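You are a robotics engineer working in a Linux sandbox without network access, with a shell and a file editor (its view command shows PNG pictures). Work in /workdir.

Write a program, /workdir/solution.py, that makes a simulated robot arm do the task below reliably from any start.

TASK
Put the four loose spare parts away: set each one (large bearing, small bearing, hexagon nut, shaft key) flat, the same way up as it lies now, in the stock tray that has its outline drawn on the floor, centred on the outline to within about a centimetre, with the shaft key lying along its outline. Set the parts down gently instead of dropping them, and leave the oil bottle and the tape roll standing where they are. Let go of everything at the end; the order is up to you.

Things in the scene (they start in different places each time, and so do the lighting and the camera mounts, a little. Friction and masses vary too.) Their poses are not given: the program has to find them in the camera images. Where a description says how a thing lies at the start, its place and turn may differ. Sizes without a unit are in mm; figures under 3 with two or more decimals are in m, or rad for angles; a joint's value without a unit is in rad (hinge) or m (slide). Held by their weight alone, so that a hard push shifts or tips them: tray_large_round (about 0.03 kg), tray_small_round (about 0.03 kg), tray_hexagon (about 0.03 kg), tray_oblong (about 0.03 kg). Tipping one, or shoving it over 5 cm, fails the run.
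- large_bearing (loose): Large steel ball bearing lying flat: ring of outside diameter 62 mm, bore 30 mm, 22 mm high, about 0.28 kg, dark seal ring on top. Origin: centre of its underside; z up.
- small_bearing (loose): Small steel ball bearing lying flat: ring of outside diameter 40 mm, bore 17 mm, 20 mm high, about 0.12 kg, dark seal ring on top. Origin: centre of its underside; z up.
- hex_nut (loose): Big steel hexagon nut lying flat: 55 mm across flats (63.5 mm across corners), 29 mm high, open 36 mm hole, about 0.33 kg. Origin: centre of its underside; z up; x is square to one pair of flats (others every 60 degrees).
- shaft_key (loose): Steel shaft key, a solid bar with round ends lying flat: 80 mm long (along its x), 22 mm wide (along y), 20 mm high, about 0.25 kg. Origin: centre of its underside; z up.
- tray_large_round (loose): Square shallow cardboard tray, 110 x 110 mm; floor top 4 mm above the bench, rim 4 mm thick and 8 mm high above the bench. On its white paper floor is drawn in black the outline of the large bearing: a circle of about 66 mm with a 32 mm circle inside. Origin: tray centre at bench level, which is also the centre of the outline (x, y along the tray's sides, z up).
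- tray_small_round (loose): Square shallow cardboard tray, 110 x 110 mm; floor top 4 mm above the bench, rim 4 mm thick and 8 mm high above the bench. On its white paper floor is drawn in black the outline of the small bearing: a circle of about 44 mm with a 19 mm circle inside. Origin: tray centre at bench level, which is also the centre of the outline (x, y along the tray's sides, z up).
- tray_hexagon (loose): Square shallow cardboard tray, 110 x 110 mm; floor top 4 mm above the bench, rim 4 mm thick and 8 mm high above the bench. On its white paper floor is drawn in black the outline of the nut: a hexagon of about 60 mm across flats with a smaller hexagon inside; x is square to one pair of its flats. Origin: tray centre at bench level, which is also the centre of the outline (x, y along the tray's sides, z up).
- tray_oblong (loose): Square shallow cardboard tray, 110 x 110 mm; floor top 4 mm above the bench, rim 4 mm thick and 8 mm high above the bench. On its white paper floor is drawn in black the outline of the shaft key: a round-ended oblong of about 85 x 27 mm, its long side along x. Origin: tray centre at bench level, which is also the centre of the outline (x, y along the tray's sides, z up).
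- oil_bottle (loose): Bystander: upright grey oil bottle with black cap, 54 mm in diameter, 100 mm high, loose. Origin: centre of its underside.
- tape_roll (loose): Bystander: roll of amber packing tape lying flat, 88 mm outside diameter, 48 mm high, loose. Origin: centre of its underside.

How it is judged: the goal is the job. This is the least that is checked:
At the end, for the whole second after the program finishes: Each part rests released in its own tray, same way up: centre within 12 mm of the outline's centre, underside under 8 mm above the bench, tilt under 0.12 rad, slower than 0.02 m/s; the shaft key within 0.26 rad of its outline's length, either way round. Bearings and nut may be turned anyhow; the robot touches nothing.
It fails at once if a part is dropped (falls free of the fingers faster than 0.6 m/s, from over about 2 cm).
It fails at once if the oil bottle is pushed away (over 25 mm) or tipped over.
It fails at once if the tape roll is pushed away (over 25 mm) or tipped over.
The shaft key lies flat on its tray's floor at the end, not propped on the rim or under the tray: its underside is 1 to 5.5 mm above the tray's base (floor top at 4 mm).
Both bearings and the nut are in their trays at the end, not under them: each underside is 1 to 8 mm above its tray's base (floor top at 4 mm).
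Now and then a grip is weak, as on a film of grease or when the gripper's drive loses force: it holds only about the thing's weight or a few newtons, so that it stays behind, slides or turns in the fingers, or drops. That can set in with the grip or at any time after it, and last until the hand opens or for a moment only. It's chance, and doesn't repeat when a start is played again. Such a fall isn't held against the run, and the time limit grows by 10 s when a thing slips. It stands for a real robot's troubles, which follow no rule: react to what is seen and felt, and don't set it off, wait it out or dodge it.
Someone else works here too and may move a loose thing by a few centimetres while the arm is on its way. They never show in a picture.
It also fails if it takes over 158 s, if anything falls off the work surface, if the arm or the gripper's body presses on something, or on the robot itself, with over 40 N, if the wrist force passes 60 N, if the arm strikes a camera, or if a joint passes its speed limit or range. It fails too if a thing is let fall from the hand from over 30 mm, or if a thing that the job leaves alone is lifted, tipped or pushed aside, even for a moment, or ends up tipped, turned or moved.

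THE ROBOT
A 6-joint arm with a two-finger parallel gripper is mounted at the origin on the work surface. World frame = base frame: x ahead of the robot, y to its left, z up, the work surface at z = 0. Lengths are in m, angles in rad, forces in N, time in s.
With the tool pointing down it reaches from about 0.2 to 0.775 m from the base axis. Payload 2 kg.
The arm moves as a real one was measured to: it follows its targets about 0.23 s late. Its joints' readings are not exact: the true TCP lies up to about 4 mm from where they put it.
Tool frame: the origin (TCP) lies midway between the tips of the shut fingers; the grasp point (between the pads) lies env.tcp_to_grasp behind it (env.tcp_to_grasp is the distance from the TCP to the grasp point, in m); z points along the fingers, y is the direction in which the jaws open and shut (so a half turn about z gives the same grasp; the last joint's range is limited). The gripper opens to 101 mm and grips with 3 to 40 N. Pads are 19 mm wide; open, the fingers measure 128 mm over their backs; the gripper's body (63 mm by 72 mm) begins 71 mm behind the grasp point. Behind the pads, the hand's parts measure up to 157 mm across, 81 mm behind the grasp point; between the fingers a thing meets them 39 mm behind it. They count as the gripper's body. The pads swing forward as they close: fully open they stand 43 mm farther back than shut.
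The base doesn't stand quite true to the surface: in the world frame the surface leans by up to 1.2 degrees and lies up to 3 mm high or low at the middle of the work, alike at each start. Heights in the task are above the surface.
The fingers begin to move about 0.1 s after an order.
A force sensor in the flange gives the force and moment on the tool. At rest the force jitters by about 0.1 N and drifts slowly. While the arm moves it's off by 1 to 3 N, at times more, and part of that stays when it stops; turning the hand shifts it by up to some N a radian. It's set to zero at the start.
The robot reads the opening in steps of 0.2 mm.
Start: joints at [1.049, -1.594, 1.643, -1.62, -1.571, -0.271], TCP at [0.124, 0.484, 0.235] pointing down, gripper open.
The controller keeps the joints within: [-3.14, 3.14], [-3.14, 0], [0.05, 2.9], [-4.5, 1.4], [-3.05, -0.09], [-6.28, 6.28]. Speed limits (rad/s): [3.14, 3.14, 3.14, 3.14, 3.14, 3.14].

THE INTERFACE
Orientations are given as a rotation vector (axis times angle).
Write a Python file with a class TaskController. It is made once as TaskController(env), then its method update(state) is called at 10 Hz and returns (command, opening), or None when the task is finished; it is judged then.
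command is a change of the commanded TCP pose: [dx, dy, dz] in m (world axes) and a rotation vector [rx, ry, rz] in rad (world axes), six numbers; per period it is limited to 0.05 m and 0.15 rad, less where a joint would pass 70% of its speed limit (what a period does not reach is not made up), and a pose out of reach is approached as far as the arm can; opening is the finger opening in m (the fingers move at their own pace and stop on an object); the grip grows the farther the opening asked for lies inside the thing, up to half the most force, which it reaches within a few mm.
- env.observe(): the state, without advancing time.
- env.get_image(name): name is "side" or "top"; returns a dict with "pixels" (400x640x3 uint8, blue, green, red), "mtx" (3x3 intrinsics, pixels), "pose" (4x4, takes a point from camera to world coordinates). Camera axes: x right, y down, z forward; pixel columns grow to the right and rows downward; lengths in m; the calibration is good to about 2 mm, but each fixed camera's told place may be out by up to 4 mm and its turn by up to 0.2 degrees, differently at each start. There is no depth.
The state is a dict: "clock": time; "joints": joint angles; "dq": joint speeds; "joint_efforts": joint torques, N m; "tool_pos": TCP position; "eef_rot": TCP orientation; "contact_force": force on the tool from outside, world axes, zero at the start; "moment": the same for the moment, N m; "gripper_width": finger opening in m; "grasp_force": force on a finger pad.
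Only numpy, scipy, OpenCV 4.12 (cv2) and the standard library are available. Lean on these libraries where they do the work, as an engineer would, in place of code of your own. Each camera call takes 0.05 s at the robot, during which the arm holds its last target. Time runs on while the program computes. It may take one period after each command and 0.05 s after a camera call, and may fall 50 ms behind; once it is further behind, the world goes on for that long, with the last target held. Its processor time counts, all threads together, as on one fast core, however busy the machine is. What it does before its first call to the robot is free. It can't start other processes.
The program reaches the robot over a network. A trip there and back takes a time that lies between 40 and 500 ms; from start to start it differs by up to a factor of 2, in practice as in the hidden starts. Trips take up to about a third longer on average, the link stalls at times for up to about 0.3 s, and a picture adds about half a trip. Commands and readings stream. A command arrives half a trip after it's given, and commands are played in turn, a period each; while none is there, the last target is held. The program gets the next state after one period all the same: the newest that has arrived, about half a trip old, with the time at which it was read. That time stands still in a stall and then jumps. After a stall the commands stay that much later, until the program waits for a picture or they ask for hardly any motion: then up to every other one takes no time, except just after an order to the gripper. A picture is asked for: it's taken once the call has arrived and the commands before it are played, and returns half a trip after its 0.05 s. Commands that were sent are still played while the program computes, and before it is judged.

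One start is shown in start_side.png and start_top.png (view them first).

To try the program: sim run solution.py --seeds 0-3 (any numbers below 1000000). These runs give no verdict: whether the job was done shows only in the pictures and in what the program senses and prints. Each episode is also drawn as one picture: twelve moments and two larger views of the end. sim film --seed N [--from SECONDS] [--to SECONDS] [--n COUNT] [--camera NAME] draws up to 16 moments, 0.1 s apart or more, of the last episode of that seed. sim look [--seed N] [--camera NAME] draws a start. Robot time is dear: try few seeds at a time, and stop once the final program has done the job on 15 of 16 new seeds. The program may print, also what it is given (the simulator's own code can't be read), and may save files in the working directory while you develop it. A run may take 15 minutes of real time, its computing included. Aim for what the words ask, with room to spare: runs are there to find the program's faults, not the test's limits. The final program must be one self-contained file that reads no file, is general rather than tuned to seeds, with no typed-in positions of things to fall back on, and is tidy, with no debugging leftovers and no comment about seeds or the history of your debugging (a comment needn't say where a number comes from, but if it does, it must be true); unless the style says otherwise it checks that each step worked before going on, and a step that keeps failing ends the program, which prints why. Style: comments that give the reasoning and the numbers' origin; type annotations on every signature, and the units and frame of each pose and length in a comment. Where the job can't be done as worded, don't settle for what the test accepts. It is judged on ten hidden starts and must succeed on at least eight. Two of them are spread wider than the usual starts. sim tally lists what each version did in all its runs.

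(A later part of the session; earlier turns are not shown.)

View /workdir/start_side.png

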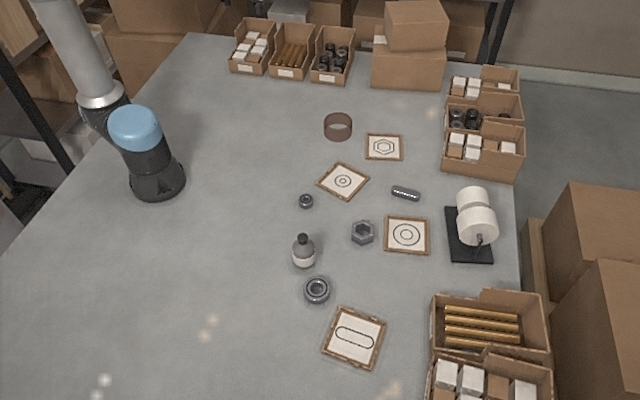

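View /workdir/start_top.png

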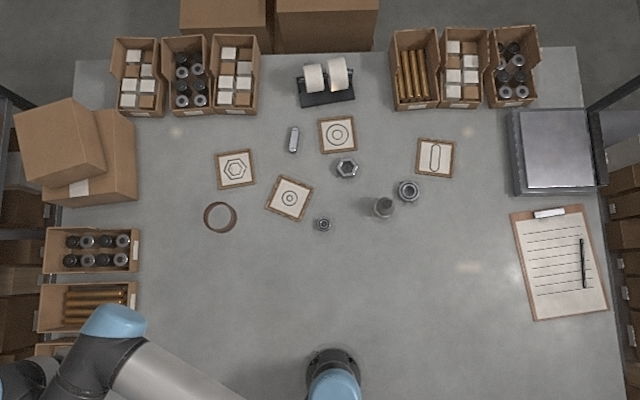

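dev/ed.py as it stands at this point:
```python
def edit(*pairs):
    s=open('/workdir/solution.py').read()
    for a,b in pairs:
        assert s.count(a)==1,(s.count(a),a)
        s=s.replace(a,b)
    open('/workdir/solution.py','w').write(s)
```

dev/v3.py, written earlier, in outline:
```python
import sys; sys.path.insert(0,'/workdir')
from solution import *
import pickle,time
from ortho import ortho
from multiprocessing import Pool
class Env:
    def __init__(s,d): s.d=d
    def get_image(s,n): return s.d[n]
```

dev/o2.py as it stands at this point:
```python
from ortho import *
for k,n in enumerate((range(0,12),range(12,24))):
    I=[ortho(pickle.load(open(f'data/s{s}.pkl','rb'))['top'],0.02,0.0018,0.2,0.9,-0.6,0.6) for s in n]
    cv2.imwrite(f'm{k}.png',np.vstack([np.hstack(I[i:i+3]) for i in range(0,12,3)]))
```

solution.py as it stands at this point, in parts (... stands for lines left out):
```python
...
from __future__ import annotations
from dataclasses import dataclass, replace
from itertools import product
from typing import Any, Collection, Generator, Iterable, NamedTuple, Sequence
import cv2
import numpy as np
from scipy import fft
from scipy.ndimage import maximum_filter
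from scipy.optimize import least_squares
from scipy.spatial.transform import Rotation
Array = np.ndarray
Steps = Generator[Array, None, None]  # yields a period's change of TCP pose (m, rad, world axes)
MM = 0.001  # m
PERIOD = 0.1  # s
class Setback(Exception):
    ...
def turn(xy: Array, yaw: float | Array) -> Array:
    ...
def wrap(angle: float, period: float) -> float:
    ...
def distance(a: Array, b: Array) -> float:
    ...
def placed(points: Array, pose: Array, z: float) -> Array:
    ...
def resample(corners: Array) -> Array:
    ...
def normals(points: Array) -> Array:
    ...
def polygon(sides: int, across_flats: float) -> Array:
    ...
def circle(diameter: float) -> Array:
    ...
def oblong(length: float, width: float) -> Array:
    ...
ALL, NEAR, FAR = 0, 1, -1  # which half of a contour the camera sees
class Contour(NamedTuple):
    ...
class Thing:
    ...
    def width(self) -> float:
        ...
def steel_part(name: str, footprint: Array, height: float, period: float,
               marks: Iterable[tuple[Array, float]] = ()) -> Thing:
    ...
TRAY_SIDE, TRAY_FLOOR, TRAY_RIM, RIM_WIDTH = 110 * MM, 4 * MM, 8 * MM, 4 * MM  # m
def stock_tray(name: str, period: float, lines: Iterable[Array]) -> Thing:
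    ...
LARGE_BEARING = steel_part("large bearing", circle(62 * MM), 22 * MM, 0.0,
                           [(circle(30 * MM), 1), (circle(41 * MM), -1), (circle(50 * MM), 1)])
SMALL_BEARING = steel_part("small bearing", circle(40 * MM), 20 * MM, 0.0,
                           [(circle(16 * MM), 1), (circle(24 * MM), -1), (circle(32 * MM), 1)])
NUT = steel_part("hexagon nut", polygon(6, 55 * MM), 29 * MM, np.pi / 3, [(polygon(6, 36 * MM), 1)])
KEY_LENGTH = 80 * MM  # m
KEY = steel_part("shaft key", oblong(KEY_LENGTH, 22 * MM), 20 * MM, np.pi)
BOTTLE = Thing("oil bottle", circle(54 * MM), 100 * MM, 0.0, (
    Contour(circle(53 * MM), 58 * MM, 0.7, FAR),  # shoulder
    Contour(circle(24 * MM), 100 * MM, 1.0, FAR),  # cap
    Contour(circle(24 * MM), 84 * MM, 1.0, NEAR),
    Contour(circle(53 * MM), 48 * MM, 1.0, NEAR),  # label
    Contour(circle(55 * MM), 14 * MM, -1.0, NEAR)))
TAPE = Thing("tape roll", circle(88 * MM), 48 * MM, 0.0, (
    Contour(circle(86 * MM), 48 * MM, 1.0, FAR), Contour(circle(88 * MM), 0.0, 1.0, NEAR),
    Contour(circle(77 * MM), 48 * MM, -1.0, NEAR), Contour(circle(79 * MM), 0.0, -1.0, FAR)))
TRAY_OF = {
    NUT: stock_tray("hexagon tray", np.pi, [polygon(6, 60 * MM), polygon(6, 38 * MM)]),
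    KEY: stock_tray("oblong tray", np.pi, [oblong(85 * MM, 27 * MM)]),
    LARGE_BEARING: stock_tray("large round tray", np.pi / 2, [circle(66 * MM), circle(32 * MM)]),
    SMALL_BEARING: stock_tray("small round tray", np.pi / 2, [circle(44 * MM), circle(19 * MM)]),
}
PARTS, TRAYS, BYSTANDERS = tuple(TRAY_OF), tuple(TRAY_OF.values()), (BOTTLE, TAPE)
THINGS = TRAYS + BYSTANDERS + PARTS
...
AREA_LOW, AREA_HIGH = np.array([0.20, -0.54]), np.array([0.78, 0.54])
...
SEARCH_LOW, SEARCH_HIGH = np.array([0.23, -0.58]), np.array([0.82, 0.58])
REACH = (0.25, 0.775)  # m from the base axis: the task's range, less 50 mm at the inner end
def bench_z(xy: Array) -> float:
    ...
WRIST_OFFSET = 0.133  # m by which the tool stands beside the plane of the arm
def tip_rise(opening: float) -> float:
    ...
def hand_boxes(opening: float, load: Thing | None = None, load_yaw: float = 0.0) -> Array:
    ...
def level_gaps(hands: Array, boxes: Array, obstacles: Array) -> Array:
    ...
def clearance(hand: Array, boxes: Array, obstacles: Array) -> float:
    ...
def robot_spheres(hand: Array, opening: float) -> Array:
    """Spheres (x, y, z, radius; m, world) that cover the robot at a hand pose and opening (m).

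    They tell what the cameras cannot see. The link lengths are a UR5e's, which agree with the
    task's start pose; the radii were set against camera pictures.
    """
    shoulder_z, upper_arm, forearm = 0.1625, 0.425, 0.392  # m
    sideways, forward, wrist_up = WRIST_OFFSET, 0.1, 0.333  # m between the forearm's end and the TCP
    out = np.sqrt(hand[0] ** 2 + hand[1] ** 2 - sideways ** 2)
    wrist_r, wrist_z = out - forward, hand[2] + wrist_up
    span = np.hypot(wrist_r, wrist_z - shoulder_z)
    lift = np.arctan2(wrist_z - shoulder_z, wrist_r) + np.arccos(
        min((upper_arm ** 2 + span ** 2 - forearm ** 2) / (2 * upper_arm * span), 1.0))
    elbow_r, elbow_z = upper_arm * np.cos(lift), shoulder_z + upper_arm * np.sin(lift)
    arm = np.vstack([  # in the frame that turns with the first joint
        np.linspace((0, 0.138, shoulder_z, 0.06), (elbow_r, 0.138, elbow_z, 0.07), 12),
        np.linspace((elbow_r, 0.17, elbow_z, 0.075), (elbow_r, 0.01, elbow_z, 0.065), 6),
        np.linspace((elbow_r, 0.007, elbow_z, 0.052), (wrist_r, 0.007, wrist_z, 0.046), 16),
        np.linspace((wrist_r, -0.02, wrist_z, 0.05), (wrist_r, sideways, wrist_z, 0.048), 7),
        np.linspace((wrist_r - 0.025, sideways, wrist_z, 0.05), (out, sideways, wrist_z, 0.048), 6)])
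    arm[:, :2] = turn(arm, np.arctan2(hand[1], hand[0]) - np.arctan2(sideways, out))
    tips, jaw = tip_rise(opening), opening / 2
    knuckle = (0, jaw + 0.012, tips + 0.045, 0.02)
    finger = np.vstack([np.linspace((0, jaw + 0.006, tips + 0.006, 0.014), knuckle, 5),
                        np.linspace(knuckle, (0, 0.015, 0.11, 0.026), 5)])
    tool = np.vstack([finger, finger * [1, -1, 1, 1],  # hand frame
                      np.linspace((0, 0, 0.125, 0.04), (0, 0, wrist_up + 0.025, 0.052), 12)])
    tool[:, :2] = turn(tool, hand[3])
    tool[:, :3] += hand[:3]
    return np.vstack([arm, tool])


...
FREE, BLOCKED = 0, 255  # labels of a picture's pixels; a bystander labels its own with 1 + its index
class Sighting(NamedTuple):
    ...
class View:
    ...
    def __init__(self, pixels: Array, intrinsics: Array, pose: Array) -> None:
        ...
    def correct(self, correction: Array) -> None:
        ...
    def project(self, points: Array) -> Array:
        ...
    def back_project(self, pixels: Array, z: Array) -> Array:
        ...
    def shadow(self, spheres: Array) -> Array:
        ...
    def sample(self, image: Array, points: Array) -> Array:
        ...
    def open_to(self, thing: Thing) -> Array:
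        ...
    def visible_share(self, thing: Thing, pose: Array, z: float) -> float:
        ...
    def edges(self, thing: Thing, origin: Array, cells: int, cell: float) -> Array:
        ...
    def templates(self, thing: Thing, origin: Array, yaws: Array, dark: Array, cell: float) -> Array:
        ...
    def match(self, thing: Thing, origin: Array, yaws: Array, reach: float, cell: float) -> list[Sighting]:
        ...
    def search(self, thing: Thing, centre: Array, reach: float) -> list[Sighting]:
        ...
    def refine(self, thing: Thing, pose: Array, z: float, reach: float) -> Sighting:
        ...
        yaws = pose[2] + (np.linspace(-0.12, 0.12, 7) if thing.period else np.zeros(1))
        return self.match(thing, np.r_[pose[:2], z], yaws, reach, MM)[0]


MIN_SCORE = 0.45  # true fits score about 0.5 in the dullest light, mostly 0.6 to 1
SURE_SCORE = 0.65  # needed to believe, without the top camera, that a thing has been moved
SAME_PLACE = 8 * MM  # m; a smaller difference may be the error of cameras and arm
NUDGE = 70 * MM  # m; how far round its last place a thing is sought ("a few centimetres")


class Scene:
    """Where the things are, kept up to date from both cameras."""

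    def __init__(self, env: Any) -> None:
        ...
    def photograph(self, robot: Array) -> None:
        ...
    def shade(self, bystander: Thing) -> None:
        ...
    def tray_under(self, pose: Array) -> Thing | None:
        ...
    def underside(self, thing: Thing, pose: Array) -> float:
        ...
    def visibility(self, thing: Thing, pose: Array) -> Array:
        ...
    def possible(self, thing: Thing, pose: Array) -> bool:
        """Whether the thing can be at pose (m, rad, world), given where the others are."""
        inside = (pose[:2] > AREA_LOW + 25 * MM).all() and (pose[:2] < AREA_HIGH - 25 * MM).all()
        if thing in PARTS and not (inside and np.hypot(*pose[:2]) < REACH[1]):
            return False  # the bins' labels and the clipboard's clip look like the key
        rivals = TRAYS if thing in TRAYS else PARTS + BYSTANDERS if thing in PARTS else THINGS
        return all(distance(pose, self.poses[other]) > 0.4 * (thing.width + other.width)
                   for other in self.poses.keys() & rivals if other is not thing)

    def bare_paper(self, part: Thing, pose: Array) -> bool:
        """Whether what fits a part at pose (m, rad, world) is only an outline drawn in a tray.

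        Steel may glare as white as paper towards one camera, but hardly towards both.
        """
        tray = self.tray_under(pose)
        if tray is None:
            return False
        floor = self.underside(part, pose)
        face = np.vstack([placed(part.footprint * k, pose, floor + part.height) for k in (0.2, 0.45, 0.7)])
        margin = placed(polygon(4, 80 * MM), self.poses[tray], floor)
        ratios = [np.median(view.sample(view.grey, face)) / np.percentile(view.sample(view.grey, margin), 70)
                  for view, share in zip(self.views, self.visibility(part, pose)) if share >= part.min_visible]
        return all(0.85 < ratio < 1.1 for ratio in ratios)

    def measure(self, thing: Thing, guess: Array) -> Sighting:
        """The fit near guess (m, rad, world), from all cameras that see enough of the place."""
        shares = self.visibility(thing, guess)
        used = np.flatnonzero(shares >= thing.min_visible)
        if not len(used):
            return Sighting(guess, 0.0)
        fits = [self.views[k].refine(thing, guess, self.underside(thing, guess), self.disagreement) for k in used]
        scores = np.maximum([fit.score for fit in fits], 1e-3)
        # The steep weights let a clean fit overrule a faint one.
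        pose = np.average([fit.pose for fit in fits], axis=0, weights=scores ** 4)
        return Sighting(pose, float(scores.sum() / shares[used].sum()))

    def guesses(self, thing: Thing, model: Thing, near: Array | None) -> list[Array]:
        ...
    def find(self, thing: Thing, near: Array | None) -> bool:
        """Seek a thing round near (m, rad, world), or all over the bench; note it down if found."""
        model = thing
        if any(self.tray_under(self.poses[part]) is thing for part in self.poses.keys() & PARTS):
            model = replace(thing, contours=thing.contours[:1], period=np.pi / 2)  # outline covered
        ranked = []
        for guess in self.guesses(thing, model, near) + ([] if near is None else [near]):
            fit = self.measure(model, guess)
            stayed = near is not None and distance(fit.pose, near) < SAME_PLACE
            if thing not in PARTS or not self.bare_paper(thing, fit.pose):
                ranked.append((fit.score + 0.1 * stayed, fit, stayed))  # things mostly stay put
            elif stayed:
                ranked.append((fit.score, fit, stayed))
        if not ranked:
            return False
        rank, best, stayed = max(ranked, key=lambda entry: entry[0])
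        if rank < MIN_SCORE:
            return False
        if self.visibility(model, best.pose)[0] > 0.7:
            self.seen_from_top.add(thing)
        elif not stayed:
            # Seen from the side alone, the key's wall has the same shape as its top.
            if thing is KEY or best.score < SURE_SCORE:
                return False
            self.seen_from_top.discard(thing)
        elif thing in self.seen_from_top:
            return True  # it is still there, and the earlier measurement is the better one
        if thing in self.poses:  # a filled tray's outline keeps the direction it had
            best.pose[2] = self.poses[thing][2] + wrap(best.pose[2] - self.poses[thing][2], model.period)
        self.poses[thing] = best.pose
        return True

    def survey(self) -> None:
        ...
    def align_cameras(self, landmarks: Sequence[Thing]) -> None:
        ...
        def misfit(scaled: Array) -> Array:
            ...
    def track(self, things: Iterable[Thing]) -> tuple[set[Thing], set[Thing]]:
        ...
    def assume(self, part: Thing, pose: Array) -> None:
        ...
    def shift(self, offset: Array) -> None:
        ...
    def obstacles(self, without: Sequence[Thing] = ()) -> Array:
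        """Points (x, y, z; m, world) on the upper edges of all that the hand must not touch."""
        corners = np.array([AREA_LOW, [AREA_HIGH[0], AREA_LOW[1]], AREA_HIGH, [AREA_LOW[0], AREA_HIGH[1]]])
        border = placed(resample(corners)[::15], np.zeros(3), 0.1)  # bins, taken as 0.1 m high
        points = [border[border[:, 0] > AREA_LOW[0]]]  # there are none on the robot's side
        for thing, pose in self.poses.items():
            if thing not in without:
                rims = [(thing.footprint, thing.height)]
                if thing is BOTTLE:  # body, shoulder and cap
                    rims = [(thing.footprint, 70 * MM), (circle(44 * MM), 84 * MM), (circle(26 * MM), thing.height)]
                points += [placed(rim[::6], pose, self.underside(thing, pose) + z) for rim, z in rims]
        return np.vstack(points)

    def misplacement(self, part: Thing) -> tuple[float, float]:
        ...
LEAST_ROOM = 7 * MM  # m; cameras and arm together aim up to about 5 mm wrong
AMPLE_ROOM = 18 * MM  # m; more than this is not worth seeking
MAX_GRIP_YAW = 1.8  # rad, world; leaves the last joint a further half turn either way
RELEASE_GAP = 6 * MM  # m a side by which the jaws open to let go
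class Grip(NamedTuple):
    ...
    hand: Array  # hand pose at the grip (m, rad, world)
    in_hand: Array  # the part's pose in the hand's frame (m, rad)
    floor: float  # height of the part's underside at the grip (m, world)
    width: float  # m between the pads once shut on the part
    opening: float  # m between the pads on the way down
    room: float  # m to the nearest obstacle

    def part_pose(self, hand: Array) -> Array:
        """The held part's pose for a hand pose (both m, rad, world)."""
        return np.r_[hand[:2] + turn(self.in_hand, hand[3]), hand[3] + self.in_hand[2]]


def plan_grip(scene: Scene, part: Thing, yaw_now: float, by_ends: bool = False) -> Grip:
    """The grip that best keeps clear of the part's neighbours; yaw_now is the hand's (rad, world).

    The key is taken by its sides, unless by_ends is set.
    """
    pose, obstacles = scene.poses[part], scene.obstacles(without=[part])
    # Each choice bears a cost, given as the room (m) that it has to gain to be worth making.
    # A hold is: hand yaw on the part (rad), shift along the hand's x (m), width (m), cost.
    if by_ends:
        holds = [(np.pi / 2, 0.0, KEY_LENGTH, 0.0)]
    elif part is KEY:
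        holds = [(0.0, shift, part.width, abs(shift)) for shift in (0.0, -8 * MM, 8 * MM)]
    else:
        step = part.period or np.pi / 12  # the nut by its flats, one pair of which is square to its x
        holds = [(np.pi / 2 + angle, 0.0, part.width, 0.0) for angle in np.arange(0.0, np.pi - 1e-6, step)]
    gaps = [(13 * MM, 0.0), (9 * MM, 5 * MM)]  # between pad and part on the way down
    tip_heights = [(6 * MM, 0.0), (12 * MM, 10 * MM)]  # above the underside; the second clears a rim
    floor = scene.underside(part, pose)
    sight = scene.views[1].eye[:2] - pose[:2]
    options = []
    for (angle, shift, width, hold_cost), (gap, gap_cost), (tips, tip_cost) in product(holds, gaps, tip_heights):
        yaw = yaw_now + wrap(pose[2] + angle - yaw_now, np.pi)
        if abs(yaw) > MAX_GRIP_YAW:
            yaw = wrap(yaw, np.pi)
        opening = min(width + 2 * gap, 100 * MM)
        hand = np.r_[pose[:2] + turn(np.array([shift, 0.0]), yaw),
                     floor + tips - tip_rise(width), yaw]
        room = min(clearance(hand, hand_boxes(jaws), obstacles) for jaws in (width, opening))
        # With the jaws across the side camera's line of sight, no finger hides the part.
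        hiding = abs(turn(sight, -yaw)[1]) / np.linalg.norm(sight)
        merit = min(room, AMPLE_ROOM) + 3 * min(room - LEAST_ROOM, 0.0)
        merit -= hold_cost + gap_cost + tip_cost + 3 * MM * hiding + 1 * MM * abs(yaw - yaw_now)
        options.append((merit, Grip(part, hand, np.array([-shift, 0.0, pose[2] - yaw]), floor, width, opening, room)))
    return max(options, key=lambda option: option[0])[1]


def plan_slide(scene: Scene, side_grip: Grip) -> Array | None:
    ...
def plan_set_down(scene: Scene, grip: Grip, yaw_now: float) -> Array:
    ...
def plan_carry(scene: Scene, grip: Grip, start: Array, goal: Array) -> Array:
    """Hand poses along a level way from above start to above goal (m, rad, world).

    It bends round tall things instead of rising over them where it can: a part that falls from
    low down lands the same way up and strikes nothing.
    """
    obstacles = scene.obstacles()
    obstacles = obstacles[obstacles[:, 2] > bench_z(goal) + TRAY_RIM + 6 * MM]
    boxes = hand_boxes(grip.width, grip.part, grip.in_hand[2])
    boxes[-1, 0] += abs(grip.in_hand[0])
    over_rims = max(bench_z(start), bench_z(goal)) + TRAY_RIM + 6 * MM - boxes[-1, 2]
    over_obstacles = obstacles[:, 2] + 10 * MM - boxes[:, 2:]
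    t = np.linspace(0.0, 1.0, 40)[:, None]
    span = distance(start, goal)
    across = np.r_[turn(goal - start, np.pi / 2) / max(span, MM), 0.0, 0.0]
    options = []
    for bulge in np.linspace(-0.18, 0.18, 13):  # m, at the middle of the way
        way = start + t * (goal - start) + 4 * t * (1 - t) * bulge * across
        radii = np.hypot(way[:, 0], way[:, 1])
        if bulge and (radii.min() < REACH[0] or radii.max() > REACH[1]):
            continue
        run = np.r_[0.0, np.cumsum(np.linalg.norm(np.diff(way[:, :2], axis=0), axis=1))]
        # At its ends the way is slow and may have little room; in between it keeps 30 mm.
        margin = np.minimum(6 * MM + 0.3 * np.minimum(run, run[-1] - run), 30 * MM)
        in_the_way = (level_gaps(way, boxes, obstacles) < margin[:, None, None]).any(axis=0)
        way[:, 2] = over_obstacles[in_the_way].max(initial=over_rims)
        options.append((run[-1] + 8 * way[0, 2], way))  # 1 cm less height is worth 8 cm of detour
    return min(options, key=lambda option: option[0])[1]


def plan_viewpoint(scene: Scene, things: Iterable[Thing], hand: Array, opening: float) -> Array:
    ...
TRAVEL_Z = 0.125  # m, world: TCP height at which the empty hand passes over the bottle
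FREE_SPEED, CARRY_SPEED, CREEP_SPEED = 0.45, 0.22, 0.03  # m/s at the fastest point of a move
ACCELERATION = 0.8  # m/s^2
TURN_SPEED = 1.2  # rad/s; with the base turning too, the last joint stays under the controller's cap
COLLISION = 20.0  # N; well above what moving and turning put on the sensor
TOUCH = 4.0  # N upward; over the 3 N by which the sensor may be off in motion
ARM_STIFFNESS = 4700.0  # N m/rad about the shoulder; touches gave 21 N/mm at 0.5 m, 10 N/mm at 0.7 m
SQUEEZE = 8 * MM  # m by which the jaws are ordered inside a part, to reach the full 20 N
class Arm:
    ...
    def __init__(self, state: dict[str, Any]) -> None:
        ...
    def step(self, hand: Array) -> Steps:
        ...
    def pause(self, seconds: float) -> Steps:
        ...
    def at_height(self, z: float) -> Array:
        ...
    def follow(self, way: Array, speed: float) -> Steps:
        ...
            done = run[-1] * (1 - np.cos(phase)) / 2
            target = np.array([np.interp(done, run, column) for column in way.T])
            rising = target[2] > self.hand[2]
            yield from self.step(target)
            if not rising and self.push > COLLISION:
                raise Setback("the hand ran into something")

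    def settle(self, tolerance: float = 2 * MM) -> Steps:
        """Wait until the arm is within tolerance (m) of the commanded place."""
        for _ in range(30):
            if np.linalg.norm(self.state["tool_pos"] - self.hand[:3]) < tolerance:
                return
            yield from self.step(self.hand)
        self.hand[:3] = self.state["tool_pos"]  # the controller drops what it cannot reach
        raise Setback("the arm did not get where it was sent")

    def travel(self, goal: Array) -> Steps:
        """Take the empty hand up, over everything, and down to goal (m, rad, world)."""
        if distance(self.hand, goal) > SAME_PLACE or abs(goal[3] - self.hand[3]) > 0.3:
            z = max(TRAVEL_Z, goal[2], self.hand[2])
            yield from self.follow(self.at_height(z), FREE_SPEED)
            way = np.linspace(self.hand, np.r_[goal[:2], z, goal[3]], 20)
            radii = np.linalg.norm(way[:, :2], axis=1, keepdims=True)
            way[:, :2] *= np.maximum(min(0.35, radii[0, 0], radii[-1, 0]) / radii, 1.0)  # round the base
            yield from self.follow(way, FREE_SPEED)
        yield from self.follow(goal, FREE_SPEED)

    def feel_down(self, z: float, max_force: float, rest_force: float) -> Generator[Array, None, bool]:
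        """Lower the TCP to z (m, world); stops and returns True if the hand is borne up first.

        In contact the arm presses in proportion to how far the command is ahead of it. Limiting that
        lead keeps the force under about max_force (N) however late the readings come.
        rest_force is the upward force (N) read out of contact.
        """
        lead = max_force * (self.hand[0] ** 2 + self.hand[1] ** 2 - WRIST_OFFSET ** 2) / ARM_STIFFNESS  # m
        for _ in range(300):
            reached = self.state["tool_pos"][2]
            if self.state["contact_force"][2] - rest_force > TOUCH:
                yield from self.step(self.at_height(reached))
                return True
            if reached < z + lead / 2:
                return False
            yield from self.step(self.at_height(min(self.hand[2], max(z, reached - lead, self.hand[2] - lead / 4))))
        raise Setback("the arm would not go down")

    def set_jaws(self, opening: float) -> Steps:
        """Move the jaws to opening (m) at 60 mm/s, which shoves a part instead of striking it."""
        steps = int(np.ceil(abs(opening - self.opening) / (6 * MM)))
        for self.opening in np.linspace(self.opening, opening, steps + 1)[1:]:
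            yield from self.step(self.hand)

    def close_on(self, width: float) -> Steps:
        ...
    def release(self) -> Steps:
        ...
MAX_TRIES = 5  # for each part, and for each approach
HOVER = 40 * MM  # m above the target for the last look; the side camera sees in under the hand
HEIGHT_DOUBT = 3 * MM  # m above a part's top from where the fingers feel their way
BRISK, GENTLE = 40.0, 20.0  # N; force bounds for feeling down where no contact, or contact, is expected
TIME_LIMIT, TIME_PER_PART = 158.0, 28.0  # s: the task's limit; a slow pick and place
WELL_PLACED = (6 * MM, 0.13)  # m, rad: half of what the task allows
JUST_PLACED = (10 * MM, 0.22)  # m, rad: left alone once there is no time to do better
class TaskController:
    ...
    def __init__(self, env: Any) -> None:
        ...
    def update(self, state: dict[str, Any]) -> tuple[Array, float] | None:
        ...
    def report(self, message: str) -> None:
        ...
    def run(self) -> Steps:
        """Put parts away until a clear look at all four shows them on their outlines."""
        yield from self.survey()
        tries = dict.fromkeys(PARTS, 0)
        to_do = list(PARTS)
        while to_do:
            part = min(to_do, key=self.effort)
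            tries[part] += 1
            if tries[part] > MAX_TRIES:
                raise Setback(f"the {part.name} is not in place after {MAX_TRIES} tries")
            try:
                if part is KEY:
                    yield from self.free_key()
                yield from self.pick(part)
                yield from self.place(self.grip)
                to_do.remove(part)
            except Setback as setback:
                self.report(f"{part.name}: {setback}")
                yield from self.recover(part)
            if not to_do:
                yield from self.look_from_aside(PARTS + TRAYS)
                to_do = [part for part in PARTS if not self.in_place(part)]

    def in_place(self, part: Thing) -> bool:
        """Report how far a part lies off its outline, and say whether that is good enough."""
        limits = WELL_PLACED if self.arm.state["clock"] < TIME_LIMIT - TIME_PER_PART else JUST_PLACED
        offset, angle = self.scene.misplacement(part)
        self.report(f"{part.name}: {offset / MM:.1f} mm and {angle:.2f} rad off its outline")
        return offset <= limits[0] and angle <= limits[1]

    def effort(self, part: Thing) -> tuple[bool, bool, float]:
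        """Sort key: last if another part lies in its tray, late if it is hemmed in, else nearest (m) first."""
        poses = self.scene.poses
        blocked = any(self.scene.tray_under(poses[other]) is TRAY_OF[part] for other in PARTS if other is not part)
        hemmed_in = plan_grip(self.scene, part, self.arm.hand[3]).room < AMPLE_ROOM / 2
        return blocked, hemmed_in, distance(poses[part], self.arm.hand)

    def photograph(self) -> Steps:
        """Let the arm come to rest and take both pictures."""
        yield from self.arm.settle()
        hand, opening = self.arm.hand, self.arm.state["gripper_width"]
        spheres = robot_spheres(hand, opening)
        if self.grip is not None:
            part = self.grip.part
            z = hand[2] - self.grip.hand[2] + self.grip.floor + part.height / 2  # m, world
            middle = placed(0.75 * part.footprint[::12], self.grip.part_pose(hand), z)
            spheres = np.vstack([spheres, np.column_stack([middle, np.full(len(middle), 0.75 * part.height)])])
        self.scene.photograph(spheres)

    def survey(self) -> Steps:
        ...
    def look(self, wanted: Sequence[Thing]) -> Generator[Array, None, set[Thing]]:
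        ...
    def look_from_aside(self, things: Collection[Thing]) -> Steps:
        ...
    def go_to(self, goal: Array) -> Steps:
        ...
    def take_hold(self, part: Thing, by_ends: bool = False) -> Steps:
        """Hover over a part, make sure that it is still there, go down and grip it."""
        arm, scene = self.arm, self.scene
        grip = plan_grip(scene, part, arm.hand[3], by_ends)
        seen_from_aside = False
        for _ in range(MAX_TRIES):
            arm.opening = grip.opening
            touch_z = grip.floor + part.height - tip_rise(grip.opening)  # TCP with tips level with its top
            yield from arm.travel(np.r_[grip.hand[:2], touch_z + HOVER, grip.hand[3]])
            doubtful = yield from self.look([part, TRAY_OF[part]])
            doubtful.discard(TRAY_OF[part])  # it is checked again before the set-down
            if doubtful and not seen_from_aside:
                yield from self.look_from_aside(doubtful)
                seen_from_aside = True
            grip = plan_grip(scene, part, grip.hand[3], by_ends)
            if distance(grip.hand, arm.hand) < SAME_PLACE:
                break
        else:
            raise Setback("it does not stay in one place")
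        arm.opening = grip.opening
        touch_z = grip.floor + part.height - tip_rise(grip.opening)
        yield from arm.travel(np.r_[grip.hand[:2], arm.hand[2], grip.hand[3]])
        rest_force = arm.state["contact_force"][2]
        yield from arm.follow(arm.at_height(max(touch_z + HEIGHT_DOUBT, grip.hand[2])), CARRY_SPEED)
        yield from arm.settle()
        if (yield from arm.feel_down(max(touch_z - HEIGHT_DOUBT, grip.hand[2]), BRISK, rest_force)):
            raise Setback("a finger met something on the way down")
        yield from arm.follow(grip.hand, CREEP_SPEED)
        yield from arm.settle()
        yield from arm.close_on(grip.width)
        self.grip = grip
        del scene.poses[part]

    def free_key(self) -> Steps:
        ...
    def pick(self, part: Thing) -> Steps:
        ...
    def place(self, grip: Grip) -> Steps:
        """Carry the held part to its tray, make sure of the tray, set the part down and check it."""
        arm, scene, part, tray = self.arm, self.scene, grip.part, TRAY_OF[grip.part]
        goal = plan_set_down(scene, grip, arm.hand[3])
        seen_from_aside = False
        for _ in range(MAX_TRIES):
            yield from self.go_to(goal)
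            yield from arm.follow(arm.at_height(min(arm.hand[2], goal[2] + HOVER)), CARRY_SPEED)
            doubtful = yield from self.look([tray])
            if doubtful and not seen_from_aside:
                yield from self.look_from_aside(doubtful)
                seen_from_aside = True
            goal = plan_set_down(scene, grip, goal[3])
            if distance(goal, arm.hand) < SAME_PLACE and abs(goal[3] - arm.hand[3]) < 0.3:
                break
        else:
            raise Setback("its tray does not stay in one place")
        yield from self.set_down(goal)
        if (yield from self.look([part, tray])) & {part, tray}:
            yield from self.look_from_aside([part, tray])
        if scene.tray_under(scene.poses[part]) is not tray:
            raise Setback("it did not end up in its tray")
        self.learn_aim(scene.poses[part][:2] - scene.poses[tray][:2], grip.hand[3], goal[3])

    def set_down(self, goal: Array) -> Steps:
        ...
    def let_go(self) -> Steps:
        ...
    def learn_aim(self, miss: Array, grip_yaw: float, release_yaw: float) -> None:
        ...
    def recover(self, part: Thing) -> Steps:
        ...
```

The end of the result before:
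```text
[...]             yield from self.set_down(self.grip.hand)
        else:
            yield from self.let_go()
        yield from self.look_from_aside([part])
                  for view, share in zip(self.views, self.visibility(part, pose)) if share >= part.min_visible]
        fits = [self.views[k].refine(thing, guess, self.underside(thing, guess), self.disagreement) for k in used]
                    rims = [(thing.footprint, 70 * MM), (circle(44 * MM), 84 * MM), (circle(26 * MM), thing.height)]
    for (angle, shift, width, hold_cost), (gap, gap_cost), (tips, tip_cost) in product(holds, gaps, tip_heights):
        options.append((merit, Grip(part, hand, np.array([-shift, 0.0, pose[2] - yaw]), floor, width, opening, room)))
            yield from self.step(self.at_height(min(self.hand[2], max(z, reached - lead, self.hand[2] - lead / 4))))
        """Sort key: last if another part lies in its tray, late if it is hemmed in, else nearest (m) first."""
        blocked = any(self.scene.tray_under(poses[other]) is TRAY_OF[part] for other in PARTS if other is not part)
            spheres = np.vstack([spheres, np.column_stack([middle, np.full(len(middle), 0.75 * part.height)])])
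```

```bash
cd /workdir/dev; python3 - <<'E'
from ed import edit
s=open('../solution.py').read()
def between(a,b): i=s.index(a); return s[i:s.index(b,i)]
edit(
(between("        inside = (pose[:2] >","        rivals ="),'''        if thing in PARTS and np.hypot(*pose[:2]) > REACH[1]:
            return False  # the labels on the bins beyond look like the key
'''),
(between("            stayed = near is not None","        if not ranked"),'''            stayed = (near is not None and distance(fit.pose, near) < SAME_PLACE
                      and abs(wrap(fit.pose[2] - near[2], model.period)) < SAME_YAW)
            if thing in PARTS and self.bare_paper(thing, fit.pose):
                odds = 0.0 if stayed else -1.0
            elif stayed:
                odds = 0.1  # things mostly stay put
            else:  # and mostly keep off the border, where the clipboard's clip looks like the key
                inset = min(*(fit.pose[:2] - AREA_LOW), *(AREA_HIGH - fit.pose[:2]))  # m
                odds = 0.0 if inset > 15 * MM else -0.2
            ranked.append((fit.score + odds, fit, stayed))
'''),
("NUDGE = 70","SAME_YAW = 0.3  # rad; a little over the step of the rough search\nNUDGE = 70"),
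("self.hand[3]) > 0.3","self.hand[3]) > SAME_YAW"),("arm.hand[3]) < 0.3","arm.hand[3]) < SAME_YAW"),
("        if lost:\n","        if lost and self.grip is None:\n"),
("np.linspace(-0.18, 0.18, 13)","0.03 * np.arange(-6, 7)"),
("low down lands the same way up and strikes nothing.","low down is unlikely to turn over or to strike anything."),
("the radii were set against","the radii were checked against"),
("                to_do = [part for part in PARTS if not self.in_place(part)]\n","""                # One correction at a time, the worst first, as the time may not do for another.
                astray = [part for part in PARTS if not self.in_place(part)]
                to_do = sorted(astray, key=self.scene.misplacement)[-1:]
"""),
('''        for self.opening in np.linspace(self.opening, opening, steps + 1)[1:]:
''','''        for between in np.linspace(self.opening, opening, steps + 1)[1:]:
            self.opening = between
'''),
('''        ratios = [np.median''','''        shares = self.visibility(part, pose)
        ratios = [np.median'''),("zip(self.views, self.visibility(part, pose))","zip(self.views, shares)"),
("        fits = [self.views[k].refine(thing, guess, self.underside(thing, guess),","        z = self.underside(thing, guess)\n        fits = [self.views[k].refine(thing, guess, z,"),
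("84 * MM), (circle(26 * MM), thing.height)]","84 * MM),\n                            (circle(26 * MM), thing.height)]"),
("    for (angle, shift, width, hold_cost), (gap, gap_cost), (tips, tip_cost) in product(holds, gaps, tip_heights):\n","    for hold, (gap, gap_cost), (tips, tip_cost) in product(holds, gaps, tip_heights):\n        angle, shift, width, hold_cost = hold\n"),
("        options.append((merit, Grip(part, hand, np.array([-shift, 0.0, pose[2] - yaw]),","        in_hand = np.array([-shift, 0.0, pose[2] - yaw])\n        options.append((merit, Grip(part, hand, in_hand,"),
("# between pad and part on","# m between pad and part on"),("# above the underside; the second","# m over its base; the second"),
("            yield from self.step(self.at_height(min(self.hand[2], max(z, reached - lead, self.hand[2] - lead / 4))))","            lowest = max(z, reached - lead, self.hand[2] - lead / 4)  # the reading trails by 4-5 periods\n            yield from self.step(self.at_height(min(self.hand[2], lowest)))"),
("Sort key: last if another part lies in its tray, late if it is hemmed in, else nearest (m) first.","Sort key: last if its tray is taken, late if it is hemmed in, else the nearest (m) first."),
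("is TRAY_OF[part] for other in PARTS","is TRAY_OF[part]\n                      for other in PARTS"),
("            spheres = np.vstack([spheres, np.column_stack([middle, np.full(len(middle), 0.75 * part.height)])])","            radii = np.full(len(middle), 0.75 * part.height)  # m\n            spheres = np.vstack([spheres, np.column_stack([middle, radii])])"),
('''    def settle(self, tolerance: float = 2 * MM) -> Steps:
        """Wait until the arm is within tolerance (m) of''','''    def settle(self) -> Steps:
        """Wait until the arm is within 2 mm of'''),("< tolerance:","< 2 * MM:"),
("            touch_z = grip.floor + part.height - tip_rise(grip.opening)  # TCP with tips level with its top\n",""),
("        touch_z = grip.floor + part.height - tip_rise(grip.opening)\n",""),
("touch_z + HOVER","grip.entry_z + HOVER"),("touch_z + HEIGHT_DOUBT","grip.entry_z + HEIGHT_DOUBT"),("touch_z - HEIGHT_DOUBT","grip.entry_z - HEIGHT_DOUBT"),
("    def part_pose(",'''    @property
    def entry_z(self) -> float:
        """TCP height (m, world) at which the open fingertips are level with the part's top."""
        return self.floor + self.part.height - tip_rise(self.opening)

    def part_pose('''),
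('''        self.report(f"{part.name}: {offset / MM:.1f} mm and {angle:.2f} rad off its outline")''','''        turned = f" and {angle:.2f} rad" if part is KEY else ""
        self.report(f"{part.name}: {offset / MM:.1f} mm{turned} off its outline")'''),
)
E
cd ..; cat > dev/v4.py <<'E'
from v3 import *
def f(s):
    sc=Scene(Env(pickle.load(open(f'data/s{s}.pkl','rb'))));sc.photograph(robot_spheres(np.array([.124,.484,.235,1.32]),.1));sc.survey()
    F=[sc.measure(KEY,g) for g in sc.guesses(KEY,KEY,None)];F.sort(key=lambda x:-x.score)
    return s,sc.poses[KEY][:2].round(2).tolist(),[(round(x.score,2),x.pose[:2].round(2).tolist(),sc.bare_paper(KEY,x.pose)) for x in F[:3]]
for r in Pool(4).map(f,range(24)): print(*r)
E
OMP_NUM_THREADS=1 python3 dev/v4.py; awk 'length>110' solution.py
```

```text
0 [0.65, 0.18] [(0.8, [0.65, 0.18], False), (0.62, [0.53, -0.56], False), (0.59, [0.44, -0.27], True)]
1 [0.54, 0.24] [(0.69, [0.54, 0.24], False), (0.62, [0.53, -0.56], False), (0.54, [0.38, 0.35], True)]
2 [0.59, 0.38] [(0.94, [0.59, 0.38], False), (0.59, [0.54, -0.55], False), (0.55, [0.56, -0.1], True)]
3 [0.74, 0.23] [(0.61, [0.44, -0.58], False), (0.58, [0.53, -0.56], False), (0.56, [0.43, -0.56], False)]
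4 [0.49, -0.39] [(0.82, [0.49, -0.39], False), (0.59, [0.52, -0.56], False), (0.53, [0.34, 0.56], False)]
5 [0.54, -0.37] [(0.9, [0.54, -0.37], False), (0.64, [0.53, -0.56], False), (0.55, [0.43, -0.57], False)]
6 [0.64, -0.1] [(0.8, [0.64, -0.1], False), (0.58, [0.53, -0.56], False), (0.51, [0.35, 0.56], False)]
7 [0.43, 0.1] [(0.68, [0.43, 0.1], False), (0.62, [0.41, -0.28], True), (0.52, [0.43, -0.57], False)]
8 [0.46, 0.03] [(0.73, [0.46, 0.03], False), (0.68, [0.54, -0.45], True), (0.53, [0.52, -0.5], False)]
9 [0.61, -0.32] [(0.82, [0.61, -0.32], False), (0.65, [0.53, -0.56], False), (0.48, [0.66, 0.03], False)]
10 [0.55, 0.23] [(0.64, [0.55, 0.23], False), (0.64, [0.53, -0.56], False), (0.48, [0.55, -0.34], True)]
11 [0.54, -0.1] [(0.83, [0.54, -0.1], False), (0.56, [0.43, -0.57], False), (0.54, [0.53, -0.56], False)]
12 [0.55, 0.37] [(0.68, [0.55, 0.37], False), (0.57, [0.43, -0.57], False), (0.56, [0.53, -0.55], False)]
13 [0.53, -0.4] [(0.88, [0.53, -0.4], False), (0.6, [0.53, -0.56], False), (0.6, [0.45, -0.27], True)]
14 [0.57, 0.38] [(0.76, [0.57, 0.38], False), (0.58, [0.43, -0.57], False), (0.53, [0.43, -0.56], False)]
15 [0.43, 0.27] [(0.85, [0.43, 0.27], False), (0.53, [0.49, -0.58], False), (0.53, [0.54, 0.3], True)]
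16 [0.65, 0.23] [(0.69, [0.65, 0.23], False), (0.5, [0.34, 0.56], False), (0.5, [0.38, 0.56], False)]
17 [0.64, -0.16] [(0.86, [0.64, -0.16], False), (0.61, [0.53, -0.56], False), (0.52, [0.64, 0.26], True)]
18 [0.65, 0.21] [(0.74, [0.65, 0.21], False), (0.64, [0.53, -0.56], False), (0.53, [0.35, 0.57], False)]
19 [0.51, 0.08] [(0.64, [0.51, 0.08], False), (0.52, [0.34, 0.56], False), (0.52, [0.71, 0.23], False)]
20 [0.44, -0.24] [(0.78, [0.44, -0.24], False), (0.61, [0.54, -0.56], False), (0.56, [0.59, -0.24], True)]
21 [0.48, -0.3] [(0.76, [0.48, -0.3], False), (0.61, [0.53, -0.56], False), (0.52, [0.65, 0.28], True)]
22 [0.52, -0.23] [(0.95, [0.52, -0.23], False), (0.55, [0.54, 0.28], True), (0.45, [0.35, 0.57], False)]
23 [0.48, -0.25] [(0.93, [0.48, -0.25], False), (0.6, [0.52, -0.31], False), (0.56, [0.53, -0.56], False)]
```

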